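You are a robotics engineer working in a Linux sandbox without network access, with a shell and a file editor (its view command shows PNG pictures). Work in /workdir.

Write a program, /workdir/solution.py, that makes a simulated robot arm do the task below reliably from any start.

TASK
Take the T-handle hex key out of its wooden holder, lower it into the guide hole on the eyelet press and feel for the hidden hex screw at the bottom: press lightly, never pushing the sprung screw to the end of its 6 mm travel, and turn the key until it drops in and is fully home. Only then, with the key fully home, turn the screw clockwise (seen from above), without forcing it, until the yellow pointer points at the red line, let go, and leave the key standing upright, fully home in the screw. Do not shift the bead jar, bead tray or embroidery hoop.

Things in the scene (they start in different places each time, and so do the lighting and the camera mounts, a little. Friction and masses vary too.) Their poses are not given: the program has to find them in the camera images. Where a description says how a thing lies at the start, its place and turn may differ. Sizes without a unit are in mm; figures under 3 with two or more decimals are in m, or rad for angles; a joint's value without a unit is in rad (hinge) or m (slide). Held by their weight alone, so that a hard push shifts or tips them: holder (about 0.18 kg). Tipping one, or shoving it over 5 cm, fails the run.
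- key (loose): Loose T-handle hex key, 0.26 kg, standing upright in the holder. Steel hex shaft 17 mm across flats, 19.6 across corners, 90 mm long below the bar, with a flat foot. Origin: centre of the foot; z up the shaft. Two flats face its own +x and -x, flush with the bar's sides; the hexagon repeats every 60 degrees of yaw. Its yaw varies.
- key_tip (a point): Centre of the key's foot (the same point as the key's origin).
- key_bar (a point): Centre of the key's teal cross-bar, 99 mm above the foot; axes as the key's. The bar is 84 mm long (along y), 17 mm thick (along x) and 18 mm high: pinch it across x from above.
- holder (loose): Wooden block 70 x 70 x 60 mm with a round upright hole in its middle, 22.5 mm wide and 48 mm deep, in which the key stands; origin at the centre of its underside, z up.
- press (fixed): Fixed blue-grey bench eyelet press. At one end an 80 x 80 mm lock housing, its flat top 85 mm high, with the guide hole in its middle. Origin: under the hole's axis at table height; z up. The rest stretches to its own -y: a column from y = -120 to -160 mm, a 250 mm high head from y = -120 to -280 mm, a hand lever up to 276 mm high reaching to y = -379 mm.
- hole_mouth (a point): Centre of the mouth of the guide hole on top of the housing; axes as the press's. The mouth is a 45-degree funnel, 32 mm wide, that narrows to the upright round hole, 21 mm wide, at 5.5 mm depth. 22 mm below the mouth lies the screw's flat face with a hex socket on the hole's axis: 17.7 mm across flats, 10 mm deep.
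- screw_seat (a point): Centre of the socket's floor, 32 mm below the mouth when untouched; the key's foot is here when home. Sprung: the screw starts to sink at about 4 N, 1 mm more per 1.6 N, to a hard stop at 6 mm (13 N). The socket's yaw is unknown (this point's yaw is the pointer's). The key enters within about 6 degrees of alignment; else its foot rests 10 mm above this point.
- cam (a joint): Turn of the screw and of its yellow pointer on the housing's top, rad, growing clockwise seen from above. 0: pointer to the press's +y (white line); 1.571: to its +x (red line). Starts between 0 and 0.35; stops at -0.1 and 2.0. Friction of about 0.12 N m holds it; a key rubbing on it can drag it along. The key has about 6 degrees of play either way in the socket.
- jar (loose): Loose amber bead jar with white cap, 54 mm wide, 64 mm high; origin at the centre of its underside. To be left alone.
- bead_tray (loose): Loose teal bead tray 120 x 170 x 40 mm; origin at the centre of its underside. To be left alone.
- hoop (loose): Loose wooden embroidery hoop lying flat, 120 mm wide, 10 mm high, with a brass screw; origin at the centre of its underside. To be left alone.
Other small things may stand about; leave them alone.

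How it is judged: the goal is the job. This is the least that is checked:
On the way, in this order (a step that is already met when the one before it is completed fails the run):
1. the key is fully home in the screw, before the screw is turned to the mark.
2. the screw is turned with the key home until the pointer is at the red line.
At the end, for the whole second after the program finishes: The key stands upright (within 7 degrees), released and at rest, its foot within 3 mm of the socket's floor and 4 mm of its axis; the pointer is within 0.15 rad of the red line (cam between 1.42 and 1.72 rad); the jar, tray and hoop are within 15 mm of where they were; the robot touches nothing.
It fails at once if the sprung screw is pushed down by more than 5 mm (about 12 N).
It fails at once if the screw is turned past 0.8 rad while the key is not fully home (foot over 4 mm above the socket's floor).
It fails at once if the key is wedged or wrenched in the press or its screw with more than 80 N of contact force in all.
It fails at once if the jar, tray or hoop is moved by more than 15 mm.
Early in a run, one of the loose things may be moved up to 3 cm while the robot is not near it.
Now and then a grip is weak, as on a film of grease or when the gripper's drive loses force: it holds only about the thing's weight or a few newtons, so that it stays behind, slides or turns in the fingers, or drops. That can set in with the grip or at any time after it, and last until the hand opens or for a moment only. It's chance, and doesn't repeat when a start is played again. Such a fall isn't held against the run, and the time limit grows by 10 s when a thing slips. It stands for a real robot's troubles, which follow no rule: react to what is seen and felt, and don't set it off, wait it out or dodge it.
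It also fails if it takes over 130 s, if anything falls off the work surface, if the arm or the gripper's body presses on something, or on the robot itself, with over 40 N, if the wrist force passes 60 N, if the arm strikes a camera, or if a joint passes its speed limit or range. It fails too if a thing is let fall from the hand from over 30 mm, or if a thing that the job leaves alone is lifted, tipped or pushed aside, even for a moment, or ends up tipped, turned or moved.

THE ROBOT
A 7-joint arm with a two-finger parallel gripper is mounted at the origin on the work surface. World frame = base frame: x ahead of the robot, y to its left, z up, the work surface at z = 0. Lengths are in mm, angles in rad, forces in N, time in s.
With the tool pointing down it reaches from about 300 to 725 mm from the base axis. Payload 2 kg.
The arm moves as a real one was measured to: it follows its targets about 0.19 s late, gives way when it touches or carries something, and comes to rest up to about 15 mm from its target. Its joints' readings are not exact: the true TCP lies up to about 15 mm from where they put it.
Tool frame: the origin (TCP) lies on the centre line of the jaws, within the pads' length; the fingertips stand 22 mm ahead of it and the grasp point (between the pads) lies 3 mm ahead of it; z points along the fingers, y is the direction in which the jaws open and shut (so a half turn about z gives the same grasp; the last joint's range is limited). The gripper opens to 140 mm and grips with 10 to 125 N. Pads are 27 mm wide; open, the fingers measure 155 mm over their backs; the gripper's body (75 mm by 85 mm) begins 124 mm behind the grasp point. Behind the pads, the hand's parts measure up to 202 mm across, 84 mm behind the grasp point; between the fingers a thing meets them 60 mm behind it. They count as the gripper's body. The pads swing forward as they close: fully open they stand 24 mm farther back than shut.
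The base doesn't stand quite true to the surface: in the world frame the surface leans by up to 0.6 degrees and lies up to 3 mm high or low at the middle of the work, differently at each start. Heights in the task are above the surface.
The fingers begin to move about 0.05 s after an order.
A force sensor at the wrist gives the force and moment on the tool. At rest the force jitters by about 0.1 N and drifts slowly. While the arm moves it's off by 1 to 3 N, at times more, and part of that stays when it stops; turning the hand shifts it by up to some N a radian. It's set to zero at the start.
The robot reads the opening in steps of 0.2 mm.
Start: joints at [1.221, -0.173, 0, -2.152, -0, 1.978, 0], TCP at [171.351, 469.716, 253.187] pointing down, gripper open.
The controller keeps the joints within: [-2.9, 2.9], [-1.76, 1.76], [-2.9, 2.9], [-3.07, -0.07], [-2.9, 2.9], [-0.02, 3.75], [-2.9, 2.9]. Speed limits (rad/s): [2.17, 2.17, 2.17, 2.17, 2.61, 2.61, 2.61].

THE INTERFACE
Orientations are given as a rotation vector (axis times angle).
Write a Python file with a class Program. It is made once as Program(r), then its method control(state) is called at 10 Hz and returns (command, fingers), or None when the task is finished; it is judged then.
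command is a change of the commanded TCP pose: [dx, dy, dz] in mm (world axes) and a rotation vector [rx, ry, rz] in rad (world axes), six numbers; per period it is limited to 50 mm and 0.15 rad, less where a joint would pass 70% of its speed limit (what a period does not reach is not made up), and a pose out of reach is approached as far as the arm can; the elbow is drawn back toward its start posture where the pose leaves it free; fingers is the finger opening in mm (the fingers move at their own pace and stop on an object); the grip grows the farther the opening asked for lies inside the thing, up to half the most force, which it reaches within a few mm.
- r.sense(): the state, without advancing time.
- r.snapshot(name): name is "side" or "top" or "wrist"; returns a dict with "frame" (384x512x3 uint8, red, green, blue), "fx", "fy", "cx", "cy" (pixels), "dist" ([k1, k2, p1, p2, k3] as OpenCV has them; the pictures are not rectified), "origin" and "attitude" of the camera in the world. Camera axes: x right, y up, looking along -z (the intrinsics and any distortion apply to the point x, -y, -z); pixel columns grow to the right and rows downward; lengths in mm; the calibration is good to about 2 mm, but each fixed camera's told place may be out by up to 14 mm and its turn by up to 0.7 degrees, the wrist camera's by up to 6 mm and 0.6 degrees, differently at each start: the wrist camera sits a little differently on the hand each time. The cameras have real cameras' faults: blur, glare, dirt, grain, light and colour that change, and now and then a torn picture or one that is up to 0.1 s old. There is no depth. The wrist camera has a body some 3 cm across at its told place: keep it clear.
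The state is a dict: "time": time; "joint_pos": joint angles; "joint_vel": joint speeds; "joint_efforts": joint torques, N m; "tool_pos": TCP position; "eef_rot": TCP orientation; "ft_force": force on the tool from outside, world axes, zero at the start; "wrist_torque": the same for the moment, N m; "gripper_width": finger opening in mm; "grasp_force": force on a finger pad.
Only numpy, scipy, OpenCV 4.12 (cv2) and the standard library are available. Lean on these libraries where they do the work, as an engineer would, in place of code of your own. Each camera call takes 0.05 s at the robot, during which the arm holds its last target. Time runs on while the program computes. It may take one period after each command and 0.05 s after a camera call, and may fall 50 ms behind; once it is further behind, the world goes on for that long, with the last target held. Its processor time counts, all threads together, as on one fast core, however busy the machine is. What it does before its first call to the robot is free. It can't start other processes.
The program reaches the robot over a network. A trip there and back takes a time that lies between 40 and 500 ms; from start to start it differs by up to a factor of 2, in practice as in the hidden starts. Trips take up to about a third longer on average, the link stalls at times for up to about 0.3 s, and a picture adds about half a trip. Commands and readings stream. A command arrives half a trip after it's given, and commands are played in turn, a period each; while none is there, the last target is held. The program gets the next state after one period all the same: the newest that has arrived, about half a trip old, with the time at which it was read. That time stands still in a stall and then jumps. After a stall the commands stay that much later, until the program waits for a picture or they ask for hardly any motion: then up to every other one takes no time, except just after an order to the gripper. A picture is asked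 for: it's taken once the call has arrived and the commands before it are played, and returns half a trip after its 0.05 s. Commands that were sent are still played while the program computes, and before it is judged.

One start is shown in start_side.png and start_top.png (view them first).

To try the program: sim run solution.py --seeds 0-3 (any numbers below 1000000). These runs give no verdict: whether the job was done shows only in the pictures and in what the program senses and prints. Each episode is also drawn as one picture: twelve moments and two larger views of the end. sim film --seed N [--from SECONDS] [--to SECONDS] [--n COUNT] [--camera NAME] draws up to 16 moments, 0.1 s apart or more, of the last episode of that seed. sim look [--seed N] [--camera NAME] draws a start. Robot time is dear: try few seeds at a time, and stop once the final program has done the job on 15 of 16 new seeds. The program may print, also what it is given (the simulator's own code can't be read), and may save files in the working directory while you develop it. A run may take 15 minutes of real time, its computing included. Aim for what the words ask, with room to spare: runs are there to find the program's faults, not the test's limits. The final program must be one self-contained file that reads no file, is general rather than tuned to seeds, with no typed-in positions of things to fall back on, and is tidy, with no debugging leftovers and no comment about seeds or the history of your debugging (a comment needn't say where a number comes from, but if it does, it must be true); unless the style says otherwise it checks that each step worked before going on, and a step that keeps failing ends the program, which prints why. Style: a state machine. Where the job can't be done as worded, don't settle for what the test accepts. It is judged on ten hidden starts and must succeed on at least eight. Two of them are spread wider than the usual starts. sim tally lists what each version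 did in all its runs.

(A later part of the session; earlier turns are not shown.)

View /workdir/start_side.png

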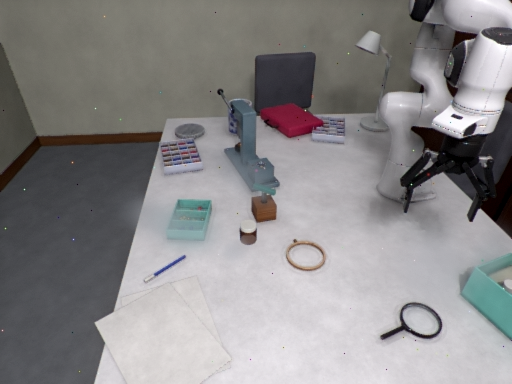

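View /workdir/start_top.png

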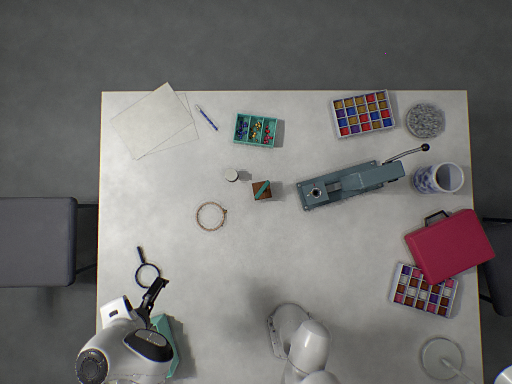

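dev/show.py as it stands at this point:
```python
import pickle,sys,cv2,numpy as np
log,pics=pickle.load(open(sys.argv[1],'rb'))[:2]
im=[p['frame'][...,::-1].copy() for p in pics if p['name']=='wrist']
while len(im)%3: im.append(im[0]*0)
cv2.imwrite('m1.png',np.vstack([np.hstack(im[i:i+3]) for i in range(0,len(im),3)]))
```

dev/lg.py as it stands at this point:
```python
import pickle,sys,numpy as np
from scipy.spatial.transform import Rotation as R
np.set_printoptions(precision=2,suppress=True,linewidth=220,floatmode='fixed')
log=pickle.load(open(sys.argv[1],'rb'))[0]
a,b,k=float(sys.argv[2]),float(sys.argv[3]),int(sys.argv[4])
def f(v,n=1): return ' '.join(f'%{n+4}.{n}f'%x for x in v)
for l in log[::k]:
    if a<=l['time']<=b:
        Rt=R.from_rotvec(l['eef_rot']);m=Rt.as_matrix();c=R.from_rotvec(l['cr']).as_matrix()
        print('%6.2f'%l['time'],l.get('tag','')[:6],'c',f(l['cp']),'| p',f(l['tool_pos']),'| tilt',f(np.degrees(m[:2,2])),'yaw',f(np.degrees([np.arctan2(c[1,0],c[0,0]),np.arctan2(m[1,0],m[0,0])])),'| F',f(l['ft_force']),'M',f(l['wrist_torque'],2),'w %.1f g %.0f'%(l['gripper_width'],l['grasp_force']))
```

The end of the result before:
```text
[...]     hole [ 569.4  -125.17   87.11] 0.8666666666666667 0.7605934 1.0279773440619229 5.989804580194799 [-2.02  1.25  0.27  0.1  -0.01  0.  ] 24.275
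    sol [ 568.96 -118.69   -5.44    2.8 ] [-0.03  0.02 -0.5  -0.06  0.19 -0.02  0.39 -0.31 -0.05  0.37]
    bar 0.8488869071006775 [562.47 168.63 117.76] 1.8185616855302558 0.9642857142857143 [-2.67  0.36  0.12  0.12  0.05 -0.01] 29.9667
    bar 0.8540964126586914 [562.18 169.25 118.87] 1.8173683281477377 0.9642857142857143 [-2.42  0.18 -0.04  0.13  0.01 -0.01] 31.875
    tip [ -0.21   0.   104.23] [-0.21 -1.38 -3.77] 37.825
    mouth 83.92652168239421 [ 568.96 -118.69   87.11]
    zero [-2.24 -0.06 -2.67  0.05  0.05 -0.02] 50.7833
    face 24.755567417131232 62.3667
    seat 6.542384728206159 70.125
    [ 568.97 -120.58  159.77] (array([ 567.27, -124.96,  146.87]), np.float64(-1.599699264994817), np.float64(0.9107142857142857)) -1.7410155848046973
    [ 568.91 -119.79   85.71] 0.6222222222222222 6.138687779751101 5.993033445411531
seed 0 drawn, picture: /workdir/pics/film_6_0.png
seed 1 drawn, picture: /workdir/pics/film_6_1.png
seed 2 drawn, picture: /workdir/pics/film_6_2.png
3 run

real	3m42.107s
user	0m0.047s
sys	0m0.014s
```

```bash
cd /workdir; sed -i "s/f(l\['ft_force'\]),'M',f(l\['wrist_torque'\],2)/f(l['ft_force']-l.get('zero',np.zeros(6))[:3]),'M',f(l['wrist_torque']-l.get('zero',np.zeros(6))[3:],2)/" dev/lg.py; python3 dev/lg.py data/r_3241597.pkl 32 82 3; python3 dev/show.py data/r_3241597.pkl
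```

View /workdir/m1.png

```bash
cd /workdir; python3 dev/lg.py data/r_9717323.pkl 50 73 2;  python3 dev/lg.py data/r_11698527.pkl 50 69 3
```

```text
 32.77 grasp c 565.3 169.9 156.8 | p 580.3 169.8 174.8 | tilt  -0.7  -0.7 yaw -75.9 -76.3 | F  -2.6   0.5   0.0 M   0.14   0.01  -0.01 w 89.9 g 0
 33.06 grasp c 562.2 169.2 153.9 | p 580.3 169.8 174.7 | tilt  -0.7  -0.7 yaw -75.9 -76.3 | F  -2.5   0.4   0.1 M   0.15  -0.00  -0.01 w 78.1 g 0
 33.36 grasp c 562.2 169.2 153.9 | p 576.1 169.3 163.3 | tilt  -0.8  -0.7 yaw -75.9 -76.3 | F  -1.9   0.6  -0.0 M   0.14  -0.01  -0.01 w 49.9 g 0
 33.62 grasp c 559.2 170.3 147.9 | p 567.0 167.3 150.5 | tilt  -1.0  -0.8 yaw -75.9 -76.2 | F  -2.8   0.3  -0.2 M   0.14   0.05  -0.02 w 49.9 g 0
 33.96 grasp c 559.1 171.3 138.9 | p 565.4 166.4 152.4 | tilt  -0.8  -0.8 yaw -75.9 -76.2 | F  -2.5   0.0   0.0 M   0.16   0.00  -0.02 w 49.9 g 0
 34.22 grasp c 558.3 171.9 129.9 | p 565.4 166.6 151.2 | tilt  -0.5  -0.8 yaw -75.9 -76.2 | F  -2.0   0.7   0.1 M   0.16  -0.01   0.00 w 49.9 g 0
 34.47 grasp c 558.9 172.4 120.9 | p 563.2 166.8 144.1 | tilt  -0.1  -0.6 yaw -75.9 -76.1 | F  -2.3   0.4  -0.2 M   0.14   0.04  -0.00 w 49.9 g 0
 34.83 grasp c 560.1 172.9 115.1 | p 560.6 167.0 135.3 | tilt   0.1  -0.4 yaw -75.9 -76.2 | F  -2.4   0.4  -0.0 M   0.13   0.04  -0.01 w 49.9 g 0
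 35.16 grasp c 562.0 173.5 115.1 | p 558.1 166.9 128.3 | tilt   0.1  -0.2 yaw -75.9 -76.2 | F  -2.6   0.2  -0.1 M   0.11   0.05  -0.01 w 49.9 g 0
 35.48 grasp c 562.9 173.9 115.1 | p 558.3 167.2 119.7 | tilt   0.0  -0.2 yaw -75.9 -76.2 | F  -2.7   0.5  -0.2 M   0.12   0.04  -0.00 w 49.9 g 0
 35.72 grasp c 563.8 174.4 113.4 | p 558.3 167.1 117.3 | tilt  -0.1  -0.2 yaw -75.9 -76.2 | F  -2.3   0.2  -0.1 M   0.12   0.04  -0.01 w 49.9 g 0
 36.08 grasp c 564.7 174.8 112.8 | p 558.4 167.4 117.3 | tilt  -0.0  -0.1 yaw -75.9 -76.2 | F  -2.3   0.5  -0.1 M   0.13   0.04  -0.02 w 49.9 g 0
 36.36 grasp c 565.3 175.0 112.7 | p 559.0 167.8 116.4 | tilt   0.0  -0.1 yaw -75.9 -76.2 | F  -2.5   0.3   0.1 M   0.12   0.04  -0.01 w 49.9 g 0
 36.63 grasp c 565.9 175.2 112.9 | p 559.3 168.0 115.4 | tilt   0.0  -0.1 yaw -75.9 -76.2 | F  -2.5   0.3   0.1 M   0.12   0.03  -0.01 w 49.9 g 0
 36.95 grasp c 566.5 175.5 113.1 | p 559.4 168.1 114.8 | tilt   0.0  -0.0 yaw -75.9 -76.2 | F  -2.6   0.4   0.1 M   0.11   0.04  -0.01 w 49.9 g 0
 37.27 grasp c 567.2 175.7 113.2 | p 559.4 168.2 114.7 | tilt   0.0  -0.0 yaw -75.9 -76.2 | F  -2.4   0.5  -0.1 M   0.11   0.04  -0.01 w 49.9 g 0
 37.55 grasp c 567.5 175.8 113.1 | p 560.1 168.4 114.9 | tilt   0.1  -0.0 yaw -75.9 -76.2 | F  -2.5   0.5   0.1 M   0.12   0.04  -0.02 w 49.9 g 0
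 37.83 close c 567.7 176.0 113.1 | p 560.9 168.7 115.1 | tilt   0.1   0.0 yaw -75.9 -76.2 | F  -2.2   0.4   0.2 M   0.11   0.05  -0.00 w 49.9 g 0
 38.15 close c 567.7 176.0 113.1 | p 561.6 168.9 115.0 | tilt   0.1   0.0 yaw -75.9 -76.2 | F  -2.3   0.3   0.2 M   0.11   0.04  -0.01 w 49.9 g 0
 38.42 close c 567.7 176.0 113.1 | p 562.1 169.1 114.9 | tilt   0.1   0.0 yaw -75.9 -76.2 | F  -2.4   0.3   0.0 M   0.11   0.04  -0.00 w 30.6 g 0
 38.74 close c 567.7 176.0 113.1 | p 562.8 169.3 115.1 | tilt   0.2   0.0 yaw -75.9 -76.2 | F  -4.3   0.1  -0.9 M   0.01   0.48  -0.01 w 14.9 g 56
 39.07 close c 567.7 176.0 113.1 | p 563.1 169.5 115.1 | tilt   0.2   0.1 yaw -75.9 -76.2 | F  -2.5   0.5   0.5 M   0.09   0.12  -0.02 w 14.9 g 61
 39.98 lift c 568.0 176.0 121.1 | p 563.1 169.5 115.1 | tilt   0.2   0.1 yaw -75.9 -76.2 | F  -2.5   0.3   0.6 M   0.11   0.11  -0.01 w 14.9 g 61
 40.27 lift c 568.0 176.0 133.1 | p 563.1 169.5 115.2 | tilt   0.2   0.1 yaw -75.9 -76.2 | F  -2.9   0.4   0.6 M   0.10   0.12   0.00 w 14.9 g 61
 40.57 lift c 568.1 176.0 145.1 | p 563.3 169.6 115.3 | tilt   0.2   0.1 yaw -75.9 -76.2 | F  -2.6   0.4  -2.7 M   0.09   0.04  -0.02 w 14.9 g 61
 40.87 lift c 566.0 175.4 157.1 | p 567.4 170.7 119.2 | tilt   0.7   0.2 yaw -75.9 -76.2 | F  -2.4   0.3  -2.9 M   0.05   0.16  -0.01 w 14.9 g 61
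 41.17 lift c 563.2 174.7 169.1 | p 570.7 171.6 128.2 | tilt   0.6   0.2 yaw -75.9 -76.2 | F  -3.2   0.4  -3.0 M   0.07   0.17  -0.01 w 14.9 g 61
 41.38 carry c 561.8 174.3 177.6 | p 571.2 171.6 136.2 | tilt   0.6   0.1 yaw -75.9 -76.2 | F  -3.2   0.2  -3.0 M   0.06   0.12  -0.01 w 14.9 g 61
 41.73 carry c 561.8 174.3 211.7 | p 569.5 171.1 151.3 | tilt   0.4   0.0 yaw -75.9 -76.2 | F  -2.7   0.8  -2.7 M   0.10   0.04  -0.00 w 14.9 g 61
 42.07 carry c 562.0 168.0 216.1 | p 567.5 170.3 163.0 | tilt   0.4   0.0 yaw -75.4 -76.2 | F  -2.7   0.8  -2.7 M   0.09  -0.06  -0.02 w 14.9 g 61
 42.35 carry c 562.8 138.6 216.1 | p 565.9 169.7 180.8 | tilt  -0.0  -0.1 yaw -72.9 -76.2 | F  -2.0  -0.3  -3.0 M   0.11   0.03  -0.00 w 14.9 g 61
 42.66 carry c 564.0  92.1 216.1 | p 567.3 169.2 208.5 | tilt   0.5  -0.0 yaw -69.1 -76.1 | F  -2.7   0.1  -2.3 M   0.17   0.05  -0.01 w 14.9 g 61
 42.95 carry c 565.5  36.6 216.1 | p 570.1 154.1 208.7 | tilt   0.3  -0.2 yaw -64.5 -74.6 | F  -1.8   0.6  -2.4 M   0.20   0.06  -0.02 w 14.9 g 61
 43.27 carry c 567.0 -20.3 216.1 | p 574.5 111.1 207.2 | tilt   0.0  -0.4 yaw -59.8 -71.4 | F  -2.0   0.9  -2.4 M   0.16   0.02  -0.01 w 14.9 g 61
 43.55 carry c 568.3 -70.7 216.1 | p 575.1  59.3 208.0 | tilt  -0.2  -0.5 yaw -55.7 -67.5 | F  -2.4   0.3  -1.8 M   0.12   0.03  -0.01 w 14.9 g 61
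 43.80 carry c 569.3 -106.7 216.1 | p 575.1  10.6 208.5 | tilt  -0.3  -0.6 yaw -52.7 -63.6 | F  -1.4   1.3  -2.9 M   0.11   0.04  -0.01 w 14.9 g 61
 44.17 carry c 569.7 -120.4 216.1 | p 572.2 -58.1 208.7 | tilt  -0.3  -0.6 yaw -51.6 -58.0 | F  -2.0  -0.6  -3.8 M   0.06   0.02  -0.02 w 14.9 g 61
 44.45 carry c 569.7 -120.4 216.1 | p 567.9 -92.2 209.0 | tilt  -0.3  -0.5 yaw -51.6 -54.9 | F  -2.5   0.3  -2.6 M   0.07   0.06  -0.01 w 14.9 g 61
 44.76 carry c 569.7 -120.4 216.1 | p 566.8 -119.2 210.7 | tilt  -0.0  -0.4 yaw -51.6 -52.6 | F  -2.0  -0.4  -2.1 M  -0.00   0.06  -0.02 w 14.9 g 61
 45.04 carry c 569.7 -120.4 216.1 | p 567.7 -125.4 210.1 | tilt  -0.0  -0.4 yaw -51.6 -52.0 | F  -2.4  -0.4  -2.8 M   0.05   0.07  -0.03 w 14.9 g 61
 45.34 carry c 569.7 -120.4 216.1 | p 568.3 -123.4 209.9 | tilt  -0.0  -0.4 yaw -51.6 -51.8 | F  -2.4  -0.0  -2.7 M   0.10   0.07  -0.01 w 14.9 g 61
 45.64 carry c 569.7 -120.4 216.1 | p 568.4 -123.4 209.9 | tilt  -0.0  -0.3 yaw -51.6 -51.9 | F  -2.4  -0.2  -2.8 M   0.09   0.07  -0.02 w 14.9 g 61
 45.98 carry c 569.7 -120.4 216.1 | p 568.5 -123.1 209.9 | tilt   0.0  -0.2 yaw -51.6 -51.8 | F  -2.4  -0.1  -2.7 M   0.08   0.07  -0.02 w 14.9 g 61
 46.23 carry c 569.7 -120.4 216.1 | p 568.6 -123.0 209.9 | tilt   0.0  -0.2 yaw -51.6 -51.8 | F  -2.2   0.2  -2.9 M   0.08   0.07  -0.01 w 14.9 g 61
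 46.54 carry c 569.7 -120.4 216.1 | p 568.6 -122.7 209.8 | tilt   0.0  -0.1 yaw -51.6 -51.8 | F  -2.3   0.1  -2.9 M   0.07   0.07  -0.02 w 14.9 g 61
 46.88 carry c 569.7 -120.4 216.1 | p 568.7 -122.5 209.8 | tilt   0.0  -0.1 yaw -51.6 -51.8 | F  -2.3  -0.2  -2.9 M   0.06   0.07  -0.02 w 14.9 g 61
 47.17 hover c 569.9 -118.1 210.1 | p 568.8 -122.4 209.8 | tilt   0.1  -0.0 yaw -51.6 -51.8 | F  -2.3  -0.0  -3.1 M   0.06   0.07  -0.03 w 14.9 g 61
 47.43 hover c 569.9 -117.4 204.1 | p 568.8 -122.2 209.8 | tilt   0.1   0.0 yaw -51.6 -51.8 | F  -2.2  -0.1  -2.7 M   0.06   0.06  -0.02 w 14.9 g 61
 47.77 hover c 570.0 -117.4 202.5 | p 568.8 -120.7 208.4 | tilt  -0.1   0.1 yaw -51.6 -51.7 | F  -2.5  -0.0  -2.8 M   0.06   0.07  -0.02 w 14.9 g 61
 48.07 hover c 570.5 -117.8 202.5 | p 568.0 -119.3 203.3 | tilt  -0.6   0.2 yaw -51.6 -51.6 | F  -1.9  -0.2  -2.8 M   0.05   0.03  -0.02 w 14.9 g 61
 48.36 hover c 571.3 -118.0 201.1 | p 567.2 -118.6 199.1 | tilt  -1.0   0.3 yaw -51.6 -51.5 | F  -2.1  -0.1  -2.8 M   0.05   0.01  -0.01 w 14.9 g 61
 48.67 hover c 571.8 -118.1 200.6 | p 567.0 -118.7 198.7 | tilt  -1.0   0.3 yaw -51.6 -51.5 | F  -2.2  -0.2  -2.8 M   0.04  -0.00  -0.01 w 14.9 g 61
 48.98 hover c 572.3 -118.1 200.0 | p 567.0 -118.7 198.7 | tilt  -1.0   0.4 yaw -51.6 -51.5 | F  -2.1  -0.1  -3.0 M   0.05   0.01  -0.02 w 14.9 g 61
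 49.25 hover c 572.3 -118.1 199.3 | p 568.0 -118.8 198.9 | tilt  -0.8   0.3 yaw -51.6 -51.5 | F  -2.3  -0.1  -2.7 M   0.04   0.02  -0.02 w 14.9 g 61
 49.56 hover c 571.9 -118.2 199.0 | p 569.1 -118.7 198.1 | tilt  -0.6   0.3 yaw -51.6 -51.5 | F  -2.0  -0.0  -2.6 M   0.04   0.02  -0.01 w 14.9 g 61
 49.83 hover c 571.5 -118.3 199.2 | p 569.8 -118.6 197.0 | tilt  -0.4   0.3 yaw -51.6 -51.5 | F  -2.1  -0.1  -2.9 M   0.04   0.04  -0.02 w 14.9 g 61
 50.13 hover c 571.3 -118.3 199.4 | p 570.0 -118.4 195.9 | tilt  -0.3   0.3 yaw -51.6 -51.5 | F  -2.3   0.0  -2.8 M   0.04   0.05  -0.01 w 14.9 g 61
 50.44 hover c 571.3 -118.3 199.4 | p 570.0 -118.4 195.5 | tilt  -0.3   0.3 yaw -51.6 -51.5 | F  -2.1  -0.0  -2.7 M   0.05   0.05  -0.03 w 14.9 g 61
 50.78 insert c 571.3 -118.3 199.0 | p 570.1 -118.3 195.3 | tilt  -0.3   0.3 yaw -51.6 -51.4 | F  -0.0   0.0   0.0 M   0.00   0.00  -0.00 w 14.9 g 61
 51.63 insert c 571.2 -118.2 197.6 | p 570.2 -118.3 195.3 | tilt  -0.2   0.3 yaw -51.6 -51.4 | F  -0.1  -0.1   0.2 M   0.00   0.00  -0.01 w 14.9 g 61
 51.92 insert c 571.1 -118.1 196.2 | p 570.2 -118.2 195.1 | tilt  -0.2   0.3 yaw -51.6 -51.4 | F  -0.0   0.2   0.0 M  -0.00   0.00   0.02 w 14.9 g 61
 52.24 insert c 571.1 -118.1 194.9 | p 570.1 -118.0 193.9 | tilt  -0.2   0.3 yaw -51.6 -51.4 | F   0.1   0.3  -0.1 M  -0.01   0.02   0.01 w 14.9 g 61
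 52.48 insert c 571.0 -118.0 193.5 | p 570.1 -117.8 192.9 | tilt  -0.1   0.3 yaw -51.6 -51.4 | F  -0.1   0.2  -0.1 M  -0.00   0.01   0.00 w 14.9 g 61
 52.80 insert c 571.0 -117.9 192.2 | p 569.9 -117.5 191.5 | tilt  -0.1   0.3 yaw -51.6 -51.4 | F  -0.1  -0.1  -0.0 M   0.01   0.02   0.00 w 14.9 g 61
 53.16 insert c 571.0 -117.8 190.8 | p 569.8 -117.2 190.1 | tilt  -0.0   0.3 yaw -51.6 -51.4 | F   0.0  -0.1  -0.0 M  -0.00   0.01   0.00 w 14.9 g 61
 53.45 insert c 570.9 -117.7 189.4 | p 569.6 -116.9 188.9 | tilt  -0.0   0.3 yaw -51.6 -51.3 | F  -0.1   0.0  -0.2 M   0.00   0.01   0.01 w 14.9 g 61
 53.72 insert c 570.9 -117.7 188.0 | p 569.5 -116.7 187.8 | tilt   0.0   0.3 yaw -51.6 -51.3 | F  -0.0   0.1  -0.2 M  -0.00   0.02   0.01 w 14.9 g 61
 54.03 insert c 570.9 -117.6 186.6 | p 569.3 -116.5 186.8 | tilt   0.0   0.3 yaw -51.6 -51.3 | F  -0.1   0.1  -0.1 M   0.00   0.02  -0.00 w 14.9 g 61
 54.33 insert c 570.9 -117.5 185.2 | p 569.1 -116.2 185.6 | tilt   0.1   0.3 yaw -51.6 -51.3 | F  -0.1  -0.2  -0.1 M  -0.00   0.02  -0.00 w 14.9 g 61
 54.66 insert c 570.9 -117.4 183.9 | p 569.0 -116.0 184.5 | tilt   0.1   0.3 yaw -51.6 -51.3 | F  -0.0   0.2   0.1 M  -0.07   0.02   0.01 w 14.9 g 61
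 54.96 insert c 570.9 -117.5 182.6 | p 569.2 -116.3 183.9 | tilt   0.2   0.3 yaw -51.6 -51.3 | F  -0.2  -0.5   0.7 M  -0.17   0.04   0.00 w 14.9 g 61
 55.26 insert c 570.9 -117.7 181.4 | p 569.3 -116.7 183.4 | tilt   0.3   0.3 yaw -51.6 -51.3 | F  -0.3  -0.7   1.0 M  -0.27   0.07   0.01 w 14.9 g 61
 55.56 insert c 570.9 -118.1 180.4 | p 569.4 -117.0 182.9 | tilt   0.3   0.2 yaw -51.6 -51.4 | F  -0.2  -0.9   1.3 M  -0.37   0.08   0.00 w 14.9 g 61
 55.85 insert c 570.9 -118.5 179.5 | p 569.4 -117.4 182.5 | tilt   0.3   0.2 yaw -51.6 -51.4 | F  -0.0  -0.8   1.7 M  -0.39   0.07   0.00 w 14.9 g 61
 56.12 insert c 570.9 -119.0 178.6 | p 569.4 -117.8 182.0 | tilt   0.4   0.1 yaw -51.6 -51.4 | F  -0.0  -1.2   1.7 M  -0.40   0.02   0.01 w 14.9 g 61
 56.43 insert c 571.0 -119.6 177.8 | p 569.3 -118.1 181.7 | tilt   0.4   0.1 yaw -51.6 -51.3 | F   0.2  -0.8   1.4 M  -0.40   0.00   0.01 w 14.9 g 61
 56.76 insert c 571.1 -120.1 176.9 | p 569.4 -118.6 181.1 | tilt   0.4   0.1 yaw -51.6 -51.4 | F   0.1  -1.1   1.7 M  -0.42  -0.02   0.01 w 14.9 g 61
 57.03 insert c 571.2 -120.7 176.0 | p 569.5 -119.2 180.2 | tilt   0.4   0.0 yaw -51.6 -51.4 | F   0.4  -0.8   1.0 M  -0.45  -0.11   0.00 w 14.9 g 61
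 57.32 insert c 571.5 -121.3 174.8 | p 569.7 -119.5 177.0 | tilt   0.3   0.0 yaw -51.6 -51.4 | F   0.8  -1.2   0.1 M  -0.41  -0.19  -0.01 w 14.9 g 61
 57.61 insert c 571.8 -121.9 173.4 | p 569.9 -119.6 175.5 | tilt   0.2   0.0 yaw -51.6 -51.4 | F   0.5  -0.8   0.1 M  -0.35  -0.23   0.00 w 14.9 g 61
 57.96 insert c 572.2 -122.3 172.1 | p 569.9 -119.8 174.5 | tilt   0.2   0.0 yaw -51.6 -51.4 | F   0.5  -0.6   0.2 M  -0.25  -0.23  -0.00 w 14.9 g 61
 58.23 insert c 572.6 -122.6 170.8 | p 569.9 -119.9 173.1 | tilt   0.1   0.0 yaw -51.6 -51.4 | F   0.5  -0.5  -0.0 M  -0.22  -0.21  -0.00 w 14.9 g 61
 58.54 insert c 572.9 -122.9 169.5 | p 569.9 -120.2 171.5 | tilt   0.0   0.1 yaw -51.6 -51.4 | F   0.5  -0.3   0.2 M  -0.18  -0.17  -0.00 w 14.9 g 61
 58.84 insert c 573.1 -123.1 168.1 | p 569.9 -120.3 170.1 | tilt  -0.1   0.1 yaw -51.6 -51.4 | F   0.3  -0.1   0.0 M  -0.15  -0.14  -0.01 w 14.9 g 61
 59.13 insert c 573.2 -123.3 166.8 | p 570.0 -120.4 168.7 | tilt  -0.1   0.1 yaw -51.6 -51.4 | F   0.1  -0.1  -0.1 M  -0.12  -0.12  -0.01 w 14.9 g 61
 59.46 insert c 573.3 -123.4 165.4 | p 570.2 -120.5 167.2 | tilt  -0.2   0.1 yaw -51.6 -51.4 | F   0.3  -0.1   0.1 M  -0.07  -0.08  -0.00 w 14.9 g 61
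 59.69 insert c 573.4 -123.5 164.1 | p 570.3 -120.5 166.2 | tilt  -0.2   0.1 yaw -51.6 -51.4 | F   0.1  -0.2  -0.1 M  -0.04  -0.06  -0.00 w 14.9 g 61
 60.03 insert c 573.4 -123.5 162.7 | p 570.4 -120.5 164.6 | tilt  -0.3   0.1 yaw -51.6 -51.4 | F   0.1  -0.1  -0.2 M   0.00  -0.02  -0.00 w 14.9 g 61
 60.36 insert c 573.3 -123.5 161.4 | p 570.7 -120.6 164.3 | tilt  -0.2   0.1 yaw -51.6 -51.4 | F  -0.3  -0.1   1.0 M   0.01   0.07  -0.00 w 14.9 g 61
 60.64 insert c 573.1 -123.4 160.5 | p 571.2 -120.7 164.2 | tilt  -0.1   0.1 yaw -51.6 -51.4 | F  -0.3   0.0   1.9 M   0.04   0.13   0.01 w 14.9 g 61
 60.89 insert c 572.9 -123.3 159.8 | p 571.6 -120.8 164.2 | tilt  -0.0   0.1 yaw -51.6 -51.4 | F  -0.5   0.2   2.7 M   0.04   0.16   0.00 w 14.9 g 61
 61.19 insert c 572.5 -123.2 159.3 | p 571.7 -120.8 164.1 | tilt  -0.0   0.0 yaw -51.6 -51.4 | F  -1.0   0.1   3.8 M   0.08   0.30   0.00 w 14.9 g 61
 61.55 insert c 572.1 -123.1 159.1 | p 571.6 -120.8 163.9 | tilt  -0.0   0.0 yaw -51.6 -51.4 | F  -1.0   0.1   4.3 M   0.07   0.36   0.00 w 14.9 g 61
 61.85 insert c 571.5 -123.0 159.0 | p 571.6 -120.8 163.7 | tilt   0.0   0.0 yaw -51.6 -51.4 | F  -1.1   0.1   4.5 M   0.07   0.38   0.00 w 14.9 g 61
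 62.13 insert c 571.0 -122.9 159.1 | p 571.6 -120.8 163.5 | tilt   0.0   0.0 yaw -51.6 -51.4 | F  -1.2   0.0   4.7 M   0.07   0.40   0.01 w 14.9 g 61
 62.37 seek c 570.5 -122.8 159.1 | p 571.6 -120.8 163.4 | tilt   0.0   0.0 yaw -50.6 -51.4 | F  -1.0   0.2   4.8 M   0.08   0.39   0.01 w 14.9 g 61
 63.41 seek c 569.9 -122.7 159.3 | p 571.5 -120.8 163.1 | tilt   0.0   0.0 yaw -47.6 -51.4 | F  -0.9   0.0   5.0 M   0.06   0.39   0.02 w 14.9 g 62
 63.72 seek c 569.4 -122.6 159.5 | p 571.6 -120.7 163.1 | tilt   0.0   0.0 yaw -44.6 -51.4 | F  -1.0  -0.0   5.1 M   0.04   0.39   0.00 w 14.9 g 62
 64.02 seek c 568.9 -122.5 159.6 | p 571.7 -120.6 163.1 | tilt   0.0  -0.1 yaw -41.6 -49.3 | F  -0.7  -0.3   5.2 M   0.00   0.36   0.00 w 14.9 g 61
 64.31 seek c 568.4 -122.6 159.8 | p 571.7 -120.5 163.1 | tilt   0.0  -0.1 yaw -38.6 -46.4 | F  -0.6   0.0   5.0 M   0.01   0.36   0.00 w 14.9 g 61
 64.62 seek c 567.9 -122.6 160.0 | p 571.8 -120.5 163.0 | tilt   0.1  -0.1 yaw -35.6 -43.6 | F  -0.6  -0.1   5.3 M   0.02   0.32  -0.00 w 14.9 g 61
 64.90 seek c 567.5 -122.5 160.2 | p 571.9 -120.5 163.1 | tilt   0.1  -0.1 yaw -32.6 -40.9 | F  -0.4  -0.1   5.3 M   0.03   0.28  -0.00 w 14.9 g 61
 65.22 seek c 567.2 -122.5 160.4 | p 571.9 -120.4 163.2 | tilt   0.1  -0.1 yaw -29.6 -37.8 | F  -0.7   0.0   4.7 M   0.03   0.20  -0.00 w 14.9 g 61
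 65.52 seek c 567.0 -122.5 160.5 | p 571.9 -120.4 163.3 | tilt   0.2  -0.1 yaw -26.6 -34.8 | F  -0.4  -0.1   4.8 M   0.01   0.15   0.00 w 14.9 g 61
 65.80 seek c 566.8 -122.5 160.5 | p 571.9 -120.5 163.3 | tilt   0.2  -0.0 yaw -23.6 -31.9 | F  -0.0  -0.1   4.7 M  -0.02   0.12  -0.00 w 14.9 g 61
 66.12 seek c 566.7 -122.5 160.6 | p 571.8 -120.5 163.4 | tilt   0.2  -0.1 yaw -20.6 -28.8 | F  -0.0  -0.0   4.4 M  -0.05   0.13   0.00 w 14.9 g 61
 66.41 seek c 566.6 -122.6 160.6 | p 571.7 -120.4 163.3 | tilt   0.2  -0.0 yaw -17.6 -25.9 | F   0.1  -0.5   4.5 M  -0.03   0.17   0.01 w 14.9 g 61
 66.69 seat c 566.9 -122.6 159.7 | p 570.7 -119.5 159.3 | tilt   0.3  -0.1 yaw -16.6 -23.0 | F   1.9  -0.3  -0.5 M  -0.10  -0.55  -0.01 w 14.9 g 61
 67.02 seat c 567.8 -122.7 158.3 | p 570.9 -119.4 158.9 | tilt   0.3  -0.1 yaw -16.6 -19.7 | F   2.0  -0.3  -0.2 M  -0.07  -0.60  -0.01 w 14.9 g 61
 67.29 seat c 568.8 -122.7 156.9 | p 570.9 -119.4 158.9 | tilt   0.4  -0.1 yaw -16.6 -17.8 | F   2.2  -0.4  -0.3 M   0.00  -0.61  -0.10 w 14.9 g 61
 67.57 seat c 569.7 -122.7 155.5 | p 571.0 -119.4 158.9 | tilt   0.4  -0.1 yaw -16.6 -17.6 | F   2.1  -0.3  -0.0 M   0.02  -0.59  -0.10 w 14.9 g 61
 67.91 seat c 570.6 -122.7 154.2 | p 571.0 -119.4 158.8 | tilt   0.4  -0.1 yaw -16.6 -17.6 | F   1.7  -0.3   0.8 M   0.05  -0.51  -0.11 w 14.9 g 61
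 68.22 seat c 571.4 -122.7 153.2 | p 571.0 -119.4 158.8 | tilt   0.4  -0.1 yaw -16.6 -17.6 | F   1.7  -0.2   1.9 M   0.05  -0.41  -0.10 w 14.9 g 61
 68.48 seat c 572.1 -122.6 152.5 | p 571.0 -119.4 158.7 | tilt   0.4  -0.1 yaw -16.6 -17.6 | F   1.5  -0.3   2.8 M   0.07  -0.36  -0.09 w 14.9 g 61
 68.80 seat c 572.6 -122.5 152.0 | p 571.1 -119.4 158.6 | tilt   0.4  -0.1 yaw -16.6 -17.5 | F   1.4   0.0   3.2 M   0.09  -0.31  -0.08 w 14.9 g 61
 69.08 seat c 573.2 -122.4 151.7 | p 571.1 -119.4 158.0 | tilt   0.3  -0.1 yaw -16.6 -17.5 | F   1.4  -0.2   3.5 M   0.10  -0.31  -0.08 w 14.9 g 61
 69.42 seat c 573.7 -122.3 151.4 | p 571.1 -119.4 157.7 | tilt   0.3  -0.1 yaw -16.6 -17.5 | F   1.4  -0.2   3.9 M   0.12  -0.30  -0.09 w 14.9 g 61
 69.64 seat c 574.2 -122.1 151.2 | p 571.1 -119.4 157.5 | tilt   0.3  -0.0 yaw -16.6 -17.5 | F   1.4  -0.1   3.9 M   0.14  -0.31  -0.09 w 14.9 g 61
 69.92 seat c 574.7 -121.9 151.1 | p 571.1 -119.4 157.1 | tilt   0.3  -0.0 yaw -16.6 -17.5 | F   1.3  -0.2   4.0 M   0.14  -0.32  -0.09 w 14.9 g 61
 71.04 turn c 575.0 -121.7 151.4 | p 571.5 -119.5 156.2 | tilt   0.2  -0.0 yaw -22.6 -17.5 | F   0.5  -0.1   4.7 M   0.20   0.07  -0.08 w 14.9 g 61
 71.34 turn c 575.0 -121.4 152.0 | p 571.5 -119.5 156.2 | tilt   0.2  -0.0 yaw -28.6 -17.5 | F   0.5  -0.0   4.7 M   0.20   0.07  -0.09 w 14.9 g 61
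 71.65 turn c 575.1 -121.3 152.2 | p 571.6 -119.5 153.9 | tilt   0.1   0.0 yaw -34.6 -20.6 | F   0.8  -0.3   4.2 M  -0.02  -0.18  -0.00 w 14.9 g 61
 71.90 turn c 574.9 -121.3 152.5 | p 572.1 -119.7 154.0 | tilt   0.1  -0.0 yaw -40.6 -24.9 | F  -0.2   0.2   4.3 M   0.02   0.26   0.01 w 14.9 g 61
 72.17 turn c 574.1 -121.2 153.0 | p 572.0 -119.9 154.0 | tilt   0.1  -0.0 yaw -46.6 -29.9 | F  -1.7  -0.1   4.9 M   0.12   0.92   0.04 w 14.9 g 61
 72.56 turn c 572.7 -121.0 153.5 | p 572.0 -120.1 154.0 | tilt   0.1  -0.1 yaw -52.6 -37.2 | F  -2.6   1.0   3.9 M   0.22   1.16   0.15 w 14.9 g 61
 72.83 turn c 571.0 -120.7 153.9 | p 571.8 -120.2 154.0 | tilt   0.0  -0.1 yaw -58.6 -42.7 | F  -2.9   0.4   4.1 M   0.25   1.13   0.15 w 14.9 g 61
 73.12 turn c 569.5 -120.4 154.2 | p 571.6 -120.3 153.9 | tilt   0.0  -0.2 yaw -64.6 -48.3 | F  -2.6   0.4   4.4 M   0.29   1.09   0.14 w 14.9 g 61
 73.45 turn c 567.9 -120.0 154.6 | p 571.4 -120.4 153.9 | tilt  -0.0  -0.2 yaw -70.6 -55.0 | F  -2.6   0.7   4.7 M   0.35   1.06   0.15 w 14.9 g 61
 73.75 turn c 566.4 -119.6 155.1 | p 571.1 -120.5 153.8 | tilt  -0.1  -0.2 yaw -76.6 -61.0 | F  -2.7   0.3   4.5 M   0.38   1.02   0.14 w 14.9 g 61
 74.06 turn c 564.9 -119.1 155.6 | p 570.9 -120.6 153.7 | tilt  -0.1  -0.2 yaw -82.6 -67.1 | F  -2.6   1.4   4.9 M   0.40   1.00   0.15 w 14.9 g 61
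 74.35 turn c 563.5 -118.6 156.1 | p 570.6 -120.6 153.6 | tilt  -0.1  -0.3 yaw -88.6 -72.9 | F  -2.6   1.7   4.9 M   0.41   0.92   0.15 w 14.9 g 61
 74.64 turn c 562.3 -118.1 156.6 | p 570.2 -120.5 154.0 | tilt  -0.1  -0.3 yaw -94.6 -78.7 | F  -1.4   1.7   4.2 M   0.34   0.56   0.15 w 14.9 g 61
 74.89 turn c 561.6 -117.8 156.9 | p 569.8 -120.4 154.3 | tilt  -0.1  -0.3 yaw -100.6 -83.7 | F  -0.8   1.3   3.2 M   0.30   0.26   0.13 w 14.9 g 61
 75.23 turn c 561.4 -117.5 157.6 | p 569.3 -120.4 154.3 | tilt  -0.1  -0.3 yaw -100.6 -90.6 | F   0.6   0.9   3.2 M   0.22  -0.14   0.14 w 14.9 g 61
 75.55 turn c 561.6 -117.3 158.1 | p 569.0 -120.3 154.3 | tilt  -0.1  -0.3 yaw -100.6 -96.9 | F   0.2   1.1   2.5 M   0.16  -0.34   0.13 w 14.9 g 61
 75.85 turn c 562.1 -117.1 158.4 | p 568.8 -120.2 154.3 | tilt  -0.1  -0.3 yaw -100.6 -99.1 | F   0.6   1.2   1.6 M   0.13  -0.45   0.14 w 14.9 g 61
 76.83 open c 562.3 -117.1 158.4 | p 568.8 -120.2 154.3 | tilt  -0.1  -0.3 yaw -100.6 -99.3 | F   0.6   1.0   1.6 M   0.11  -0.44   0.13 w 14.9 g 61
 77.11 open c 562.3 -117.1 158.4 | p 568.8 -120.2 154.3 | tilt  -0.1  -0.3 yaw -100.6 -99.3 | F   0.8   1.0   1.8 M   0.13  -0.44   0.13 w 14.9 g 61
 77.42 open c 562.3 -117.1 158.4 | p 568.9 -120.2 155.7 | tilt  -0.0  -0.3 yaw -100.6 -99.6 | F  -0.1   1.1   3.2 M   0.08  -0.02   0.02 w 87.2 g 0
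 77.67 open c 562.3 -117.1 162.6 | p 568.9 -120.2 156.0 | tilt   0.0  -0.3 yaw -100.6 -99.6 | F   0.0   1.0   3.0 M   0.07  -0.01   0.02 w 89.9 g 0
 77.98 open c 562.3 -117.1 194.3 | p 568.9 -120.2 155.9 | tilt  -0.0  -0.3 yaw -100.6 -99.6 | F  -0.0   1.1   2.8 M   0.08  -0.03   0.01 w 89.9 g 0
 78.33 open c 571.6 -119.6 204.2 | p 569.1 -120.2 156.6 | tilt   0.1  -0.3 yaw -100.6 -99.6 | F  -0.1   1.2   2.3 M   0.08  -0.02   0.02 w 89.9 g 0
 78.62 open c 588.6 -124.2 214.8 | p 567.9 -119.8 176.8 | tilt   0.5  -0.3 yaw -100.6 -99.6 | F   0.1   1.0   3.0 M   0.07   0.01  -0.00 w 89.9 g 0
 78.91 open c 588.6 -124.2 214.8 | p 569.4 -119.7 198.2 | tilt   1.0  -0.4 yaw -100.6 -99.6 | F   0.2   1.4   3.0 M   0.07   0.00   0.02 w 89.9 g 0
 79.20 open c 588.6 -124.2 214.8 | p 581.0 -123.1 212.9 | tilt   1.2  -0.5 yaw -100.6 -99.7 | F   0.1   0.9   3.0 M   0.07  -0.00   0.02 w 89.9 g 0
 79.53 open c 588.6 -124.2 214.8 | p 589.2 -125.4 214.0 | tilt   1.1  -0.5 yaw -100.6 -99.8 | F  -0.1   1.4   2.8 M   0.07   0.00   0.01 w 89.9 g 0
```

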